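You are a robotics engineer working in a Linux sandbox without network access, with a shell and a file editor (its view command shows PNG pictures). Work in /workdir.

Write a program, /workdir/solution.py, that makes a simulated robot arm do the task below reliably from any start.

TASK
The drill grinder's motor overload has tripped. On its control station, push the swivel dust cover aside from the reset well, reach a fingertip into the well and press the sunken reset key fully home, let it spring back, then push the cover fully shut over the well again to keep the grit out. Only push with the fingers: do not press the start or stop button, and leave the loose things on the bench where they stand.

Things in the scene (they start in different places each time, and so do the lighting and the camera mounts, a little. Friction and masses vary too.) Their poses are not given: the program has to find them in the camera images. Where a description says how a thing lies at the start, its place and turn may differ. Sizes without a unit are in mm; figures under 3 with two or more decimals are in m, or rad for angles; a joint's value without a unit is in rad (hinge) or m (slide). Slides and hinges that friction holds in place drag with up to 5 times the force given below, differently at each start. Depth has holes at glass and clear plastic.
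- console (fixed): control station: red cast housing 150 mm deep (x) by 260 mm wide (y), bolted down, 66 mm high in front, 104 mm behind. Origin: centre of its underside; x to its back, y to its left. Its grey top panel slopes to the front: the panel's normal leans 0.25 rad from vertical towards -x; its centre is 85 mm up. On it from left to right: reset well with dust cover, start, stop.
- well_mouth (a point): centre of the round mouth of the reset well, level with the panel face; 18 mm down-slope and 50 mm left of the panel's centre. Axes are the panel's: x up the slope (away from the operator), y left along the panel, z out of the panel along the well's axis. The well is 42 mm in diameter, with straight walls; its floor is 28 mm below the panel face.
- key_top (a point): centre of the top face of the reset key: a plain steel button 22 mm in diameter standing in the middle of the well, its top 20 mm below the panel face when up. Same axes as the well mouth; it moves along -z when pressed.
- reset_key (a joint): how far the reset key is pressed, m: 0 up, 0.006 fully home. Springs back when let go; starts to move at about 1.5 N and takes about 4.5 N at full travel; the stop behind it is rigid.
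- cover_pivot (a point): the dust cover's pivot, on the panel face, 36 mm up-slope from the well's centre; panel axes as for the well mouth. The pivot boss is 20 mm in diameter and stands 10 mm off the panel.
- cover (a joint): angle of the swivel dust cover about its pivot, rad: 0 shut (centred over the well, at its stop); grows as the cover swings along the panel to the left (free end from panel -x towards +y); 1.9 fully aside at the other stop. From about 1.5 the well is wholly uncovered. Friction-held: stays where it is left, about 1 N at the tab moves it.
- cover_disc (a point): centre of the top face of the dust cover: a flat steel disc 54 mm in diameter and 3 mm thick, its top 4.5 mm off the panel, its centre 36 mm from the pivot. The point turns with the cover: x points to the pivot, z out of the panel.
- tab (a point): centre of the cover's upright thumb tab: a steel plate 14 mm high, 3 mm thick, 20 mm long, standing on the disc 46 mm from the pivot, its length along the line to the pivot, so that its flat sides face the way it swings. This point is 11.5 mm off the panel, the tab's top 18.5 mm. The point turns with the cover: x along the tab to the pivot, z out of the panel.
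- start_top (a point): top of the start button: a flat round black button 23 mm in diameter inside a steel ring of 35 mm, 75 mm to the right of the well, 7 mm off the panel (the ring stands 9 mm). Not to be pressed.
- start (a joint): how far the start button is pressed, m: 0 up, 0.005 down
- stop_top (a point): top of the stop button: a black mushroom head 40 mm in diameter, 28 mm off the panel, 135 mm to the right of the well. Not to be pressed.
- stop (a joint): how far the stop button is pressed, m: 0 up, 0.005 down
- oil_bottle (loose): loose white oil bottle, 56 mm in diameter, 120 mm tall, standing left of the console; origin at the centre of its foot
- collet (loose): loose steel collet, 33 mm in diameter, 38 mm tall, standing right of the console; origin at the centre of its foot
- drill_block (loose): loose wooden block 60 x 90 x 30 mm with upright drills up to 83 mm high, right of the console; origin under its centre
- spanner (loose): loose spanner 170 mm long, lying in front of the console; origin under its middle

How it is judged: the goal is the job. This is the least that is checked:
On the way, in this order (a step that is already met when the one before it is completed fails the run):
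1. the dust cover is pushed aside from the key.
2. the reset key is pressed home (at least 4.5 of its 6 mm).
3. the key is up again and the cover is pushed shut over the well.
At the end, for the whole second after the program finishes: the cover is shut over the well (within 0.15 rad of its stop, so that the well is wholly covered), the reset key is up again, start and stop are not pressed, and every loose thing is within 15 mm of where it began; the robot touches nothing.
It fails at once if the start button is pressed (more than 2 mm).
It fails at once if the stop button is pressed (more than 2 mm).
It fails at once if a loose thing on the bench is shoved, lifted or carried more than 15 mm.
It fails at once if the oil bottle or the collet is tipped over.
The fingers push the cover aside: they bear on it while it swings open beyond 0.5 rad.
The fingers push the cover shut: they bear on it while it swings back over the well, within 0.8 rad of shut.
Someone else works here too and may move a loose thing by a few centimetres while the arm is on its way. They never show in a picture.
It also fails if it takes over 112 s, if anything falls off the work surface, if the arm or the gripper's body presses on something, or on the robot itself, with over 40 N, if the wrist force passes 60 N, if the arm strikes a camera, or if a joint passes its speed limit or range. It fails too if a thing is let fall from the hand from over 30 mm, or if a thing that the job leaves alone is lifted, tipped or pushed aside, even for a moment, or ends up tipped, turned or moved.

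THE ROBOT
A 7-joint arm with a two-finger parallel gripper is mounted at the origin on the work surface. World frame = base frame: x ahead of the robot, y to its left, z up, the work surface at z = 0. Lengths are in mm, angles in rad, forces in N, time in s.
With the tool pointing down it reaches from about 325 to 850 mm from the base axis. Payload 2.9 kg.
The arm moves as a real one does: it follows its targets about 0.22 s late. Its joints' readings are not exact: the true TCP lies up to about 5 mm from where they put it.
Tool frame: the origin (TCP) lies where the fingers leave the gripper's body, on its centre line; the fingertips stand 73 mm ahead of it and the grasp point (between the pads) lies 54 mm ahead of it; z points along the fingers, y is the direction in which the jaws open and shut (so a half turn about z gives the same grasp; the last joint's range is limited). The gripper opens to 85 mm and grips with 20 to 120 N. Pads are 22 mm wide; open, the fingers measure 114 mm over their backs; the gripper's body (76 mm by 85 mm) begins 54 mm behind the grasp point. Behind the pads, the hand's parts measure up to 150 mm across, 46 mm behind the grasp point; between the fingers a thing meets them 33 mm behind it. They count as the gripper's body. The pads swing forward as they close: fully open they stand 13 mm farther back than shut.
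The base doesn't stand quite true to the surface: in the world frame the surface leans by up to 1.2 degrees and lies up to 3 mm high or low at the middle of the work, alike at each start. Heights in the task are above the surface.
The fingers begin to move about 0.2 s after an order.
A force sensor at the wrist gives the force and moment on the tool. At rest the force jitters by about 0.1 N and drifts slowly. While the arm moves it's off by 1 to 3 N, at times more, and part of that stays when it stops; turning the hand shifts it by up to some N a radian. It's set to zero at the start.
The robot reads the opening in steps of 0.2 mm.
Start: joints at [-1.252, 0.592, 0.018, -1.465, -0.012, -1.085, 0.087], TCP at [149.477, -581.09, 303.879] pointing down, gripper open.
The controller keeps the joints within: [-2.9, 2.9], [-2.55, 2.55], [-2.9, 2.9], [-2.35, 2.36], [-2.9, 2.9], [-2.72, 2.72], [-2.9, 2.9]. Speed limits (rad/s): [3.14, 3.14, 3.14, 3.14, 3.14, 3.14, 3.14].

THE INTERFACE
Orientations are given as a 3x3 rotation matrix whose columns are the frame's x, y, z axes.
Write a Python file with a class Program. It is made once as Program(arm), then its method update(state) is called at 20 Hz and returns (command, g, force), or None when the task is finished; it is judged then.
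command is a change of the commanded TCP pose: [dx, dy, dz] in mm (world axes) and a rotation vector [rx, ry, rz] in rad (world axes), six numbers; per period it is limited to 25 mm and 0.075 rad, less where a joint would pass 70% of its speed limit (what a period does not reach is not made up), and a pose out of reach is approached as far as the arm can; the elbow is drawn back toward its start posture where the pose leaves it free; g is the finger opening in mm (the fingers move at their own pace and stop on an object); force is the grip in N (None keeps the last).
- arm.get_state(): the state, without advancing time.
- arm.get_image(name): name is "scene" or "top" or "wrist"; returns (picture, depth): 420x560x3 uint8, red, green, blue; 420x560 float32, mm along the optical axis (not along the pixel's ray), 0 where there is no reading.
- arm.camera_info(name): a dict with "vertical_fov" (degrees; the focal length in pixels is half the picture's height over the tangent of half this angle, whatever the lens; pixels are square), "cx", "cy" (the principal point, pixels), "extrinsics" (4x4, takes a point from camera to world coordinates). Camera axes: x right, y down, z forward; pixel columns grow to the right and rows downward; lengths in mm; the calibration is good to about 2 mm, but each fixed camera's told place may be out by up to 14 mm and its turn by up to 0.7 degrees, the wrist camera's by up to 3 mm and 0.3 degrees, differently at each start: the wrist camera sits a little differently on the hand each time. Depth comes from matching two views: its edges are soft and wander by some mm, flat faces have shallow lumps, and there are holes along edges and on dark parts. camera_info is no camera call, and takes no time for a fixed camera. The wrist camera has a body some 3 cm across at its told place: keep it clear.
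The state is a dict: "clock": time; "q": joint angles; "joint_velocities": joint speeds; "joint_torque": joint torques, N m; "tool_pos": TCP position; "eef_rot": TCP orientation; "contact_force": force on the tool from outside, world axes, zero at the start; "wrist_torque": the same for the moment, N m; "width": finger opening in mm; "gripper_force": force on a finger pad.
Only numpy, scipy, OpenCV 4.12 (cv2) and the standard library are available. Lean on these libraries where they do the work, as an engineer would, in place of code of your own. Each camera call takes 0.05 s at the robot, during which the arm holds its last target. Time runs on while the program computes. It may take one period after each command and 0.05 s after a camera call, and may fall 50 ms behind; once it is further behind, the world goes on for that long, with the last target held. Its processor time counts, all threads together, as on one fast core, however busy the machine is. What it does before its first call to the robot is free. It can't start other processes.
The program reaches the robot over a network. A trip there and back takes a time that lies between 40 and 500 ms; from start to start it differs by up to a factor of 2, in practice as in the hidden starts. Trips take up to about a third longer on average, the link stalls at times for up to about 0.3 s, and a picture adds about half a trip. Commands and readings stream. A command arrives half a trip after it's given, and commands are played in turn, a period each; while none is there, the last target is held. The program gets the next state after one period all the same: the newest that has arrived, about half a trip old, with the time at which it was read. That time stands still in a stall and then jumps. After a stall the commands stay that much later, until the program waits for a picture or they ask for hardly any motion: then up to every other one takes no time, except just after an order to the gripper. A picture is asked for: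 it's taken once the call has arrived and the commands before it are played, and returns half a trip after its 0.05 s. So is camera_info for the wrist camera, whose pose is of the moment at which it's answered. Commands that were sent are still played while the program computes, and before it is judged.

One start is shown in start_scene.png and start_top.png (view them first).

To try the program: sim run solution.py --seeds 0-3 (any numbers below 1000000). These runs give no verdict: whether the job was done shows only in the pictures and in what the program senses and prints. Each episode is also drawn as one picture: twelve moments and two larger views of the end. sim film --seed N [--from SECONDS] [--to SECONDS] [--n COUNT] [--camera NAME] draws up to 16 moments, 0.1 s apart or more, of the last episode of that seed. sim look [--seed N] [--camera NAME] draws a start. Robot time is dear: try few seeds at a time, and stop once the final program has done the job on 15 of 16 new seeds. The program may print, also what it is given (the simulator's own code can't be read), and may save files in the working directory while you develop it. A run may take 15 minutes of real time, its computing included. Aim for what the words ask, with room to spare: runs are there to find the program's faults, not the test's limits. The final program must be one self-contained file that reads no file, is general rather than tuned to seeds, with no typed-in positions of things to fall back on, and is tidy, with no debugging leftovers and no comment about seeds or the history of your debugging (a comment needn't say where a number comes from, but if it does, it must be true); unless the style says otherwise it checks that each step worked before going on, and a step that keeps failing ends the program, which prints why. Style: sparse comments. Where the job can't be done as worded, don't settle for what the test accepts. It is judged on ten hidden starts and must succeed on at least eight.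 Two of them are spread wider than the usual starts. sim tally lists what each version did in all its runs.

View /workdir/start_scene.png

View /workdir/start_top.png

```bash
cd /workdir; ls -la; sim --help; sim run --help; sim look --help; sim film --help; python3 -V; nproc
```

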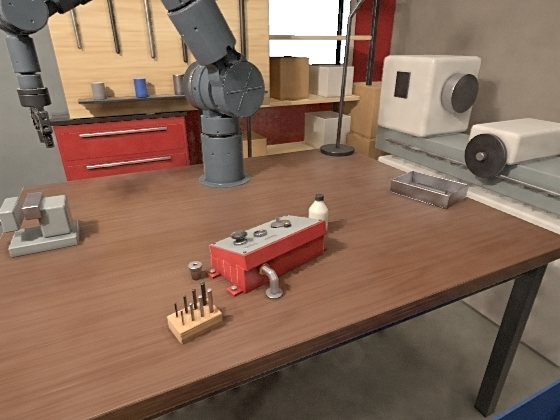

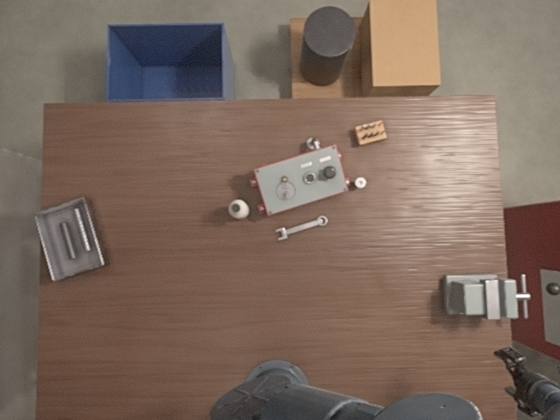

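```text
total 624
drwxr-xr-x  3 agent agent   4096 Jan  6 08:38 .
drwxr-xr-x 23 root  root    4096 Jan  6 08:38 ..
drwxr-xr-x  2 agent agent   4096 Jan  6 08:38 pics
-rw-r--r--  1 agent agent 326718 Jan  1  1970 start_scene.png
-rw-r--r--  1 agent agent 297739 Jan  1  1970 start_top.png
usage: sim [-h] {run,look,film,tally} ...

positional arguments:
  {run,look,film,tally}

options:
  -h, --help            show this help message and exit
usage: sim run [-h] [--seeds SEEDS] [--film] program

positional arguments:
  program

options:
  -h, --help     show this help message and exit
  --seeds SEEDS
  --film
usage: sim look [-h] [--seed SEED] [--camera CAMERA]

options:
  -h, --help       show this help message and exit
  --seed SEED
  --camera CAMERA
usage: sim film [-h] [--seed SEED] [--from START] [--to STOP] [--n N]
                [--camera CAMERA]

options:
  -h, --help       show this help message and exit
  --seed SEED
  --from START
  --to STOP
  --n N
  --camera CAMERA
Python 3.13.15
4
```

```bash
cd /workdir; for s in 1 2 3 4 5 6; do sim look --seed $s --camera top; done; sim look --seed 1 --camera wrist; ls pics; python3 -c "import matplotlib, scipy, cv2; print('ok')"
```

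```text
picture: /workdir/pics/look_1.png
picture: /workdir/pics/look_2.png
picture: /workdir/pics/look_3.png
picture: /workdir/pics/look_4.png
picture: /workdir/pics/look_5.png
picture: /workdir/pics/look_6.png
picture: /workdir/pics/look_7.png
look_1.png
look_2.png
look_3.png
look_4.png
look_5.png
look_6.png
look_7.png
Traceback (most recent call last):
  File "<string>", line 1, in <module>
    import matplotlib, scipy, cv2; print('ok')
    ^^^^^^^^^^^^^^^^^^^^^^^^^^^^^
ModuleNotFoundError: No module named 'matplotlib'
```

```bash
cd /workdir; python3 -c "
import cv2,numpy as np
im=[cv2.imread(f'pics/look_{i}.png') for i in range(1,8)]
print([i.shape for i in im])
cv2.imwrite('m.png',np.vstack([np.hstack(im[:3]),np.hstack(im[3:6])]))
"
```

View /workdir/m.png

View /workdir/pics/look_7.png

```text
[(420, 560, 3), (420, 560, 3), (420, 560, 3), (420, 560, 3), (420, 560, 3), (420, 560, 3), (420, 560, 3)]
```

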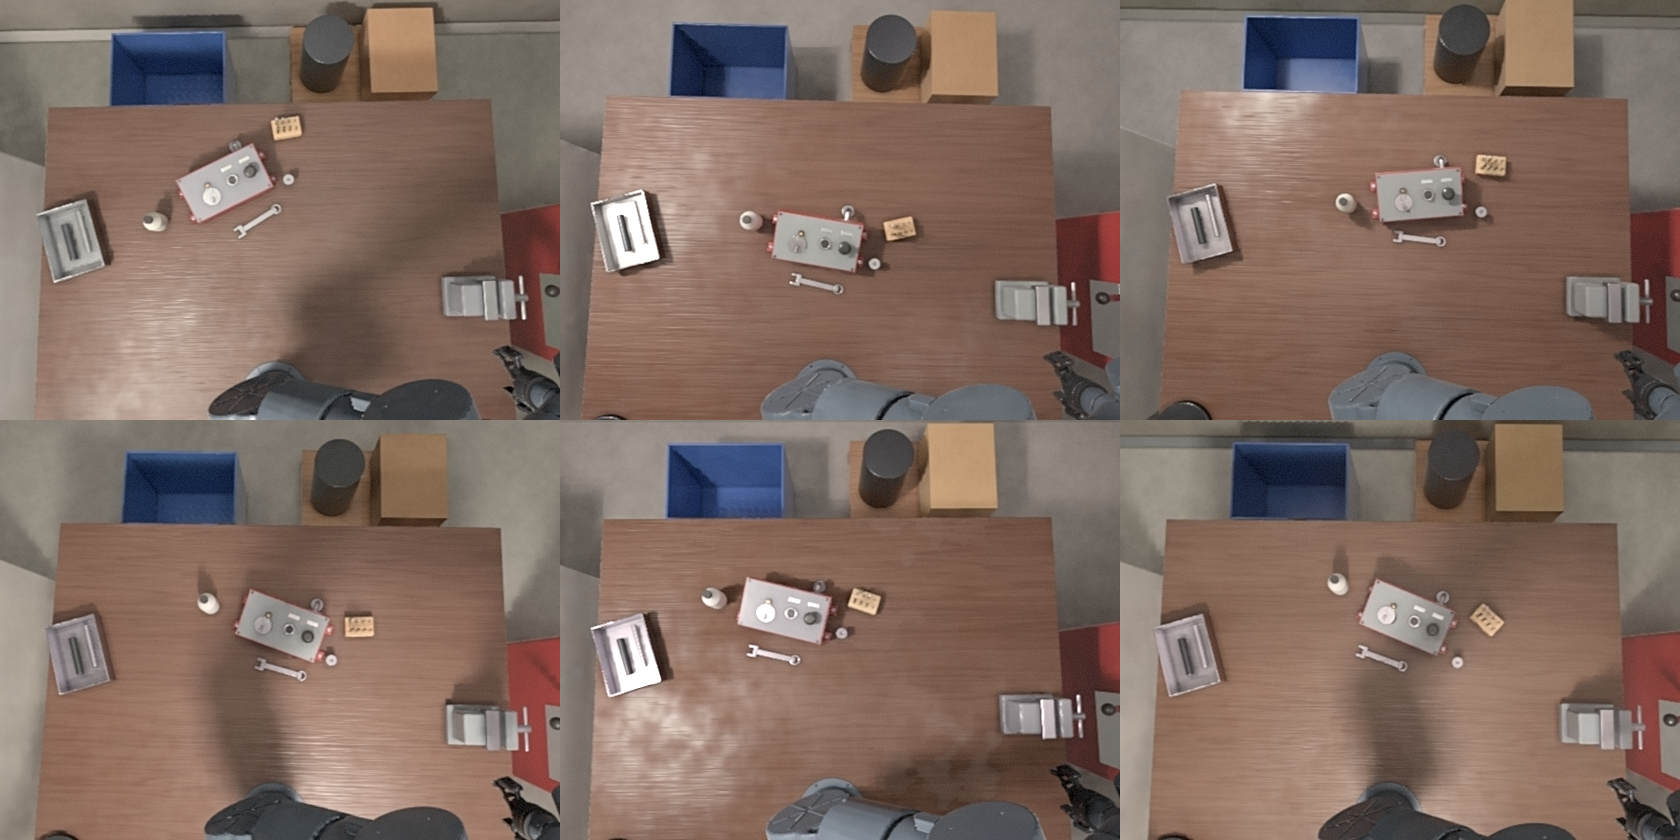

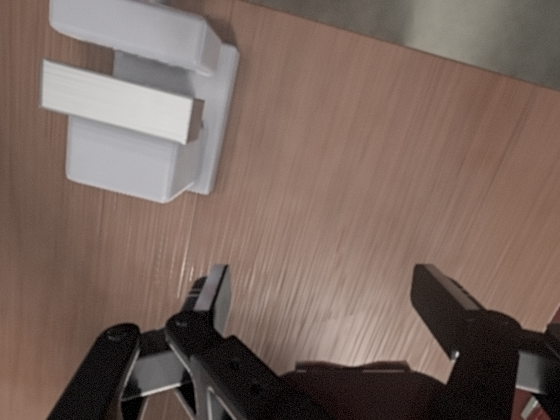

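```bash
cd /workdir; mkdir -p d; cat > probe0.py <<'E'
import numpy as np, pickle, time
class Program:
    def __init__(s,arm): s.arm=arm
    def update(s,st):
        np.set_printoptions(precision=3,suppress=True)
        print(st); D={'st':st}
        for n in('top','scene','wrist'):
            D[n]=(*s.arm.get_image(n),s.arm.camera_info(n)); print(n,D[n][2],s.arm.get_state()['clock'])
        T=np.eye(4);T[:3,:3]=st['eef_rot'];T[:3,3]=st['tool_pos']
        print(np.linalg.inv(T)@np.array(D['wrist'][2]['extrinsics']))
        pickle.dump(D,open('d/p0_%d.pkl'%(time.time()*1000),'wb'))
        return None
E
sim run probe0.py --seeds 1-2; ls d
```

```text
seed 1: ran (2.42 s)
  peaks (forces smoothed over 0.04 s; joint_speed as a share of its limit): {'wrist_N': 0.17, 'joint_speed': 0.0}
  printed:
    {'clock': 0.0, 'q': array([-1.253,  0.592,  0.02 , -1.471, -0.011, -1.085,  0.087]), 'joint_velocities': array([-0.006, -0.001, -0.002,  0.001, -0.001,  0.002,  0.001]), 'joint_torque': array([   0.756, -125.876,   -6.463,   22.798,   -1.723,   -0.053,
              0.021]), 'tool_pos': array([ 149.495, -578.112,  301.482]), 'eef_rot': array([[ 0.25 , -0.968, -0.001],
           [-0.968, -0.25 ,  0.007],
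           [-0.007, -0.001, -1.   ]]), 'contact_force': array([0., 0., 0.]), 'wrist_torque': array([ 0.003, -0.007,  0.002]), 'gripper_force': 0.0, 'width': 85.34}
    top {'vertical_fov': 57.397492538730376, 'cx': 280.854047219357, 'cy': 207.5128356736054, 'extrinsics': array([[  -0.02 ,   -0.996,    0.084,  475.211],
           [  -1.   ,    0.021,    0.009,  -24.773],
           [  -0.011,   -0.083,   -0.996, 1245.768],
           [   0.   ,    0.   ,    0.   ,    1.   ]])} 0.225
    scene {'vertical_fov': 59.848917136044626, 'cx': 280.31545674242443, 'cy': 211.424353711978, 'extrinsics': array([[   0.465,    0.363,   -0.808, 1390.803],
           [   0.885,   -0.184,    0.427, -450.155],
           [   0.006,   -0.913,   -0.407,  487.573],
           [   0.   ,    0.   ,    0.   ,    1.   ]])} 0.5167
    wrist {'vertical_fov': 68.50775039069738, 'cx': 278.6042722952619, 'cy': 207.07481470140092, 'extrinsics': array([[  -0.968,   -0.239,   -0.073,  189.351],
           [  -0.25 ,    0.924,    0.289, -645.651],
           [  -0.002,    0.298,   -0.954,  370.522],
           [   0.   ,    0.   ,    0.   ,    1.   ]])} 1.025
    [[  0.     -0.956  -0.292  74.89 ]
     [  1.      0.     -0.    -21.806]
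     [  0.     -0.292   0.956 -69.515]
     [  0.      0.      0.      1.   ]]
seed 2: ran (3.07 s)
  peaks (forces smoothed over 0.04 s; joint_speed as a share of its limit): {'wrist_N': 0.17, 'joint_speed': 0.0}
  printed:
    {'clock': 0.0, 'q': array([-1.253,  0.592,  0.02 , -1.471, -0.011, -1.085,  0.087]), 'joint_velocities': array([-0.004, -0.001, -0.003, -0.001, -0.001,  0.001,  0.001]), 'joint_torque': array([   0.753, -125.897,   -6.498,   22.771,   -1.737,   -0.06 ,
             -0.004]), 'tool_pos': array([ 149.497, -578.112,  301.483]), 'eef_rot': array([[ 0.25 , -0.968, -0.001],
           [-0.968, -0.25 ,  0.007],
           [-0.007, -0.001, -1.   ]]), 'contact_force': array([0., 0., 0.]), 'wrist_torque': array([ 0.001,  0.004, -0.002]), 'gripper_force': 0.0, 'width': 85.34}
    top {'vertical_fov': 57.397492538730376, 'cx': 280.854047219357, 'cy': 207.5128356736054, 'extrinsics': array([[   0.011,   -0.997,    0.083,  493.761],
           [  -1.   ,   -0.013,   -0.019,  -12.188],
           [   0.02 ,   -0.082,   -0.996, 1261.319],
           [   0.   ,    0.   ,    0.   ,    1.   ]])} 0.3083
    scene {'vertical_fov': 59.848917136044626, 'cx': 280.31545674242443, 'cy': 211.424353711978, 'extrinsics': array([[   0.432,    0.38 ,   -0.818, 1400.654],
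           [   0.901,   -0.204,    0.382, -414.917],
           [  -0.021,   -0.902,   -0.431,  508.942],
           [   0.   ,    0.   ,    0.   ,    1.   ]])} 0.7833
    wrist {'vertical_fov': 68.50775039069738, 'cx': 278.6042722952619, 'cy': 207.07481470140092, 'extrinsics': array([[  -0.968,   -0.239,   -0.073,  189.344],
           [  -0.25 ,    0.924,    0.289, -645.652],
           [  -0.002,    0.298,   -0.954,  370.523],
           [   0.   ,    0.   ,    0.   ,    1.   ]])} 1.5583
    [[  0.     -0.956  -0.292  74.889]
     [  1.      0.     -0.    -21.797]
     [  0.     -0.292   0.956 -69.516]
     [  0.      0.      0.      1.   ]]
2 run
p0_1799224860997.pkl
p0_1799224861334.pkl
```

```bash
cd /workdir; cat > v.py <<'E'
import pickle,glob,numpy as np,cv2
def cloud(dep,ci):
    f=210/np.tan(np.radians(ci['vertical_fov'])/2)
    v,u=np.mgrid[:420,:560]
    P=np.dstack([(u-ci['cx'])/f*dep,(v-ci['cy'])/f*dep,dep]);E=ci['extrinsics']
    return P@E[:3,:3].T+E[:3,3]
def cm(z,a,b,ok):
    c=cv2.applyColorMap(np.clip((z-a)/(b-a)*255,0,255).astype('u1'),cv2.COLORMAP_TURBO);c[~ok]=0;return c
if __name__=='__main__':
  rows=[]
  for f in sorted(glob.glob('d/p0*')):
    D=pickle.load(open(f,'rb'));im,dep,ci=D['top'];P=cloud(dep,ci)
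    im2,dep2,ci2=D['wrist']
    rows.append(np.hstack([cv2.resize(x[100:310,130:410],None,fx=2,fy=2,interpolation=0) for x in(im[...,::-1],cm(P[...,2],-20,130,dep>0))]+[cm(dep2,50,400,dep2>0)]))
  cv2.imwrite('m.png',np.vstack(rows))
E
python3 v.py
```

View /workdir/m.png

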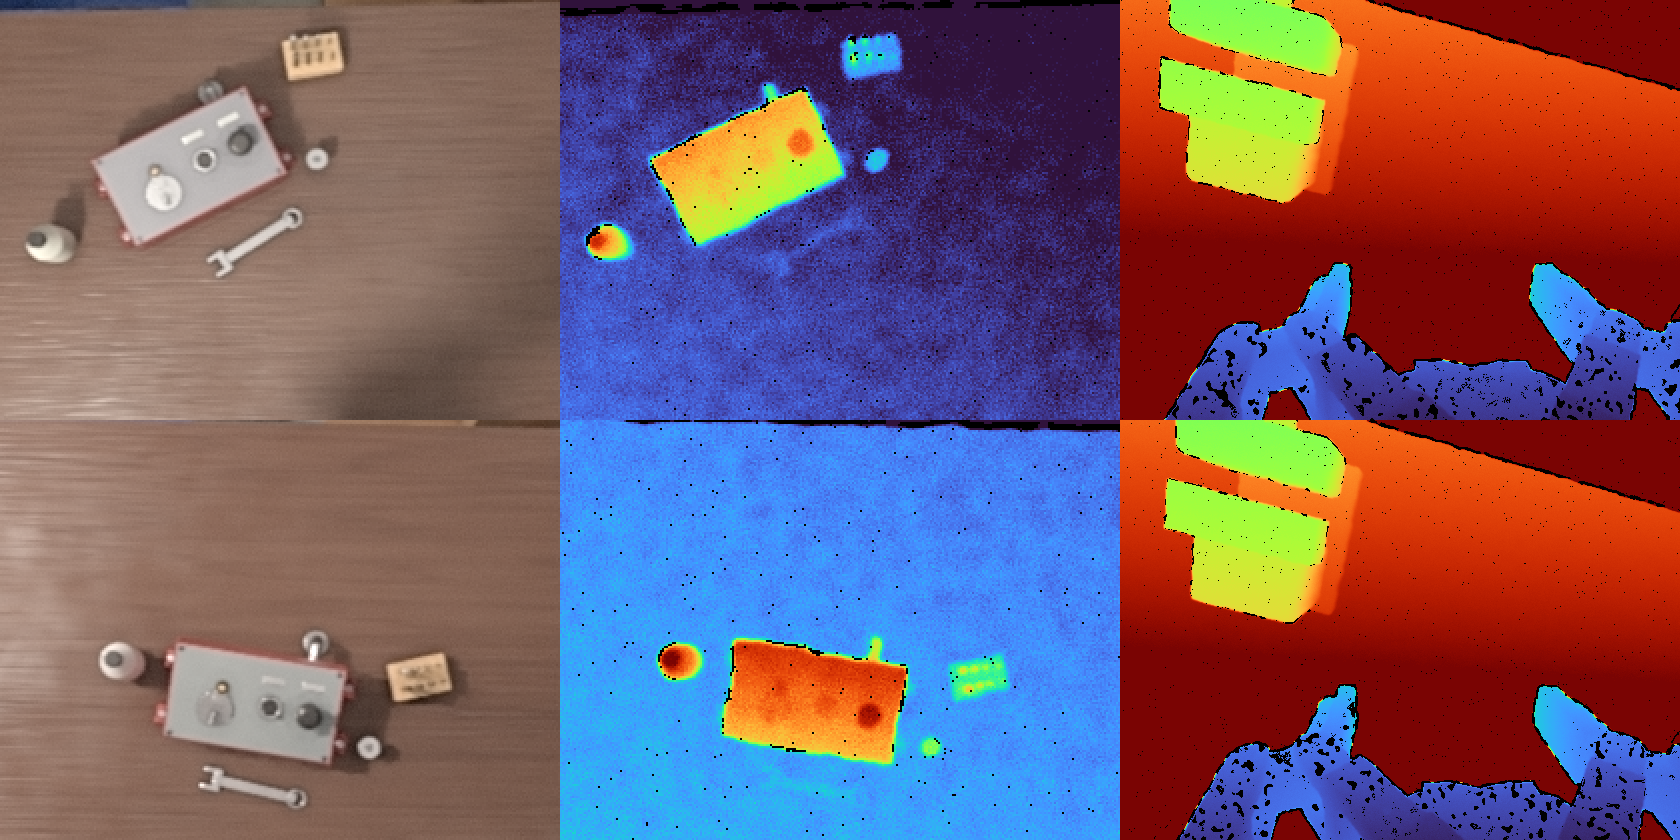

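```bash
cd /workdir; cat > base.py <<'E'
import cv2
import numpy as np
from scipy import ndimage
from scipy.optimize import least_squares
from scipy.spatial.transform import Rotation

DT = 0.05
SLOPE = 0.25
WELL = np.array([-18.0, 50.0, 0.0])
TIP = 73.0

class Failure(Exception):
    pass

def unit(v):
    return v / np.linalg.norm(v)

def pose(rot, pos):
    out = np.eye(4)
    out[:3, :3], out[:3, 3] = rot, pos
    return out

def apply(frame, points):
    return np.asarray(points, float) @ frame[:3, :3].T + frame[:3, 3]

def focal(info):
    return 210 / np.tan(np.radians(info["vertical_fov"]) / 2)

def cloud(depth, info):
    v, u = np.indices(depth.shape)
    f = focal(info)
    return apply(info["extrinsics"], np.dstack([(u - info["cx"]) / f * depth, (v - info["cy"]) / f * depth, depth]))

def fit_plane(points, bands):
    keep = points
    for band in bands:
        centre = keep.mean(0)
        normal = np.linalg.eigh(np.cov(keep.T))[1][:, 0]
        normal *= np.sign(normal[2])
        keep = points[np.abs((points - centre) @ normal) < band]
    return centre, normal

def find_console(depth, info):
    pts = cloud(depth, info)
    reach = np.hypot(pts[..., 0], pts[..., 1])
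    area = (depth > 0) & (pts[..., 0] > 200) & (reach < 1000)
    origin, up = fit_plane(pts[area & (np.abs(pts[..., 2]) < 40)][::7], (15, 8, 5))
    height = (pts - origin) @ up
    mask = area & (height > 52) & (height < 140)
    mask = ndimage.binary_opening(ndimage.binary_closing(mask), iterations=3)
    labels, count = ndimage.label(mask)
    best = None
    for k in range(1, count + 1):
        blob = pts[(labels == k) & area & (height > 52)]
        if len(blob) < 1000:
            continue
        centre, normal = fit_plane(blob, (10, 6, 4, 4))
        blob = blob[np.abs((blob - centre) @ normal) < 6]
        (x, y), (a, b), turn = cv2.minAreaRect(blob[:, :2].astype(np.float32))
        tilt = np.arccos(normal @ up)
        misfit = abs(min(a, b) - 150) + abs(max(a, b) - 260) + 300 * abs(tilt - SLOPE)
        if misfit < 80 and (best is None or misfit < best[0]):
            turn = np.radians(turn + (90 if a > b else 0))
            back = np.array([np.cos(turn), np.sin(turn), 0.0])
            back *= -np.sign(back @ (normal - up))
            left = unit(np.cross(up, back))
            normal = Rotation.from_rotvec(-SLOPE * left).apply(up)
            z = centre[2] - (normal[:2] @ ([x, y] - centre[:2])) / normal[2]
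            frame = pose(np.column_stack([np.cross(left, normal), left, normal]), [x, y, z])
            frame[:3, 3] = apply(frame, WELL)
            best = misfit, frame
            print('console',misfit,a,b,tilt,frame[:3,3],np.degrees(np.arctan2(back[1],back[0])))
    return best and best[1]

class Base:
    def __init__(self, arm):
        self.arm = arm
        self.state = None
        self.steps = self.job()
        self.log=[]

    def update(self, state):
        if self.state is None:
            self.pos, self.rot = np.array(state["tool_pos"]), np.array(state["eef_rot"])
        self.state = state
        self.log.append((state,self.pos.copy(),self.rot.copy()))
        target = next(self.steps, None)
        if target is None:
            return None
        pos, rot = target
        step = np.r_[pos - self.pos, Rotation.from_matrix(rot @ self.rot.T).as_rotvec()]
        self.pos, self.rot = pos, rot
        return step, 0.0, 60.0

    def hold(self, t):
        for _ in range(int(t/DT)): yield self.pos, self.rot

    def move(self, pos, rot, speed=150, spin=0.6):
        p0, r0 = self.pos, self.rot
        rv = Rotation.from_matrix(rot @ r0.T).as_rotvec()
        n = int(np.ceil(1.5*max(np.linalg.norm(pos - p0) / speed, np.linalg.norm(rv) / spin, 0.2) / DT))
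        for s in np.arange(1, n + 1) / n:
            s = s * s * (3 - 2 * s)
            yield p0 + s * (pos - p0), Rotation.from_rotvec(s * rv).as_matrix() @ r0
E
cat base.py > probe1.py; cat >> probe1.py <<'E'
import pickle,time
class Program(Base):
    def job(self):
        np.set_printoptions(precision=3,suppress=True)
        im,dep=self.arm.get_image('top'); ci=self.arm.camera_info('top')
        W=find_console(dep,ci); D={'W':W,'top':(im,dep,ci),'w':[]}
        R=W[:3,:3]@np.diag([1,-1,-1.])
        first=True
        for p in ([0,0,170],[0,-20,100],[-20,0,60],[0,0,40]):
            pos=apply(W,np.array(p)+[0,0,TIP])
            if first:
                mid=(self.pos+pos)/2; first=False
                yield from self.move(pos,R,250)
            else: yield from self.move(pos,R)
            yield from self.hold(1.2)
            s=self.state
            print(s['clock'],s['tool_pos']-pos,Rotation.from_matrix(s['eef_rot']@R.T).as_rotvec(),s['q'],s['contact_force'],s['width'])
            im,dep=self.arm.get_image('wrist'); ci=self.arm.camera_info('wrist')
            D['w'].append((im,dep,ci,self.arm.get_state()))
        D['log']=self.log
        pickle.dump(D,open('d/p1_%d.pkl'%(time.time()*1000),'wb'))
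E
sim run probe1.py --seeds 1-2
python3 - <<'E'
from v import *
for k,f in enumerate(sorted(glob.glob('d/p1*'))):
    D=pickle.load(open(f,'rb'));Wi=np.linalg.inv(D['W']);a=[];b=[]
    for im,dep,ci,st in D['w'][:3]:
        P=cloud(dep,ci)@Wi[:3,:3].T+Wi[:3,3]
        a.append(im[...,::-1]);b.append(cm(P[...,2],-25,35,dep>0))
    cv2.imwrite(f'm{k}.png',np.vstack([np.hstack(a),np.hstack(b)]))
E
```

View /workdir/m0.png

View /workdir/m1.png

```text
seed 1: ran (15.22 s, 0.07 s of it while the program computed)
  peaks (forces smoothed over 0.04 s; joint_speed as a share of its limit): {'wrist_N': 0.9, 'joint_speed': 0.16}
  printed:
    console 12.551183840230022 144.6036834716797 254.75389099121094 0.24363747232293118 [616.159 197.374  69.399] 26.143098831176758
    6.575 [-0.011 -2.988  2.379] [ 0.002 -0.006 -0.001] [ 0.247  0.428  0.126 -1.742 -0.013 -0.733 -0.089] [-0.624  1.625  0.35 ] 0.0
    9.0333 [ 0.596 -3.435  2.567] [ 0.003 -0.008 -0.002] [ 0.275  0.573  0.046 -1.717  0.051 -0.612 -0.179] [0.093 1.193 0.064] 0.0
    11.25 [-1.293 -3.486  1.581] [ 0.001 -0.005 -0.002] [ 0.346  0.633 -0.004 -1.771  0.102 -0.502 -0.192] [0.292 1.545 0.303] 0.0
    13.2917 [-0.063 -2.165  1.944] [ 0.001 -0.006  0.002] [ 0.356  0.693 -0.008 -1.701  0.103 -0.511 -0.189] [-0.083  1.662  0.311] 0.0
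seed 2: ran (15.75 s)
  peaks (forces smoothed over 0.04 s; joint_speed as a share of its limit): {'wrist_N': 1.59, 'joint_speed': 0.19}
  printed:
    console 10.860442982011808 257.4236145019531 146.09469604492188 0.23540415490371064 [477.659  90.973  92.043] -8.471618652343748
    5.875 [ 0.455 -2.94   2.554] [-0.002 -0.008 -0.   ] [ 0.378  0.143  0.036 -2.14  -0.215 -0.661  0.718] [-0.143 -0.158  0.323] 0.0
    8.65 [-1.371 -3.828  1.693] [-0.003 -0.004 -0.002] [ 0.472  0.335 -0.155 -2.151 -0.132 -0.448  0.593] [ 0.331 -0.026  0.018] 0.0
    11.1917 [-3.078 -4.449  1.024] [-0.004 -0.002 -0.002] [ 0.603  0.464 -0.247 -2.161 -0.034 -0.324  0.574] [-0.464 -0.167  0.13 ] 0.0
    13.4417 [ 0.165 -2.326  1.811] [ 0.    -0.005 -0.001] [ 0.562  0.529 -0.244 -2.095  0.03  -0.317  0.485] [-0.146  0.434 -0.281] 0.0
seed 1 drawn, picture: /workdir/pics/film_4_1.png
seed 2 drawn, picture: /workdir/pics/film_4_2.png
2 run
```

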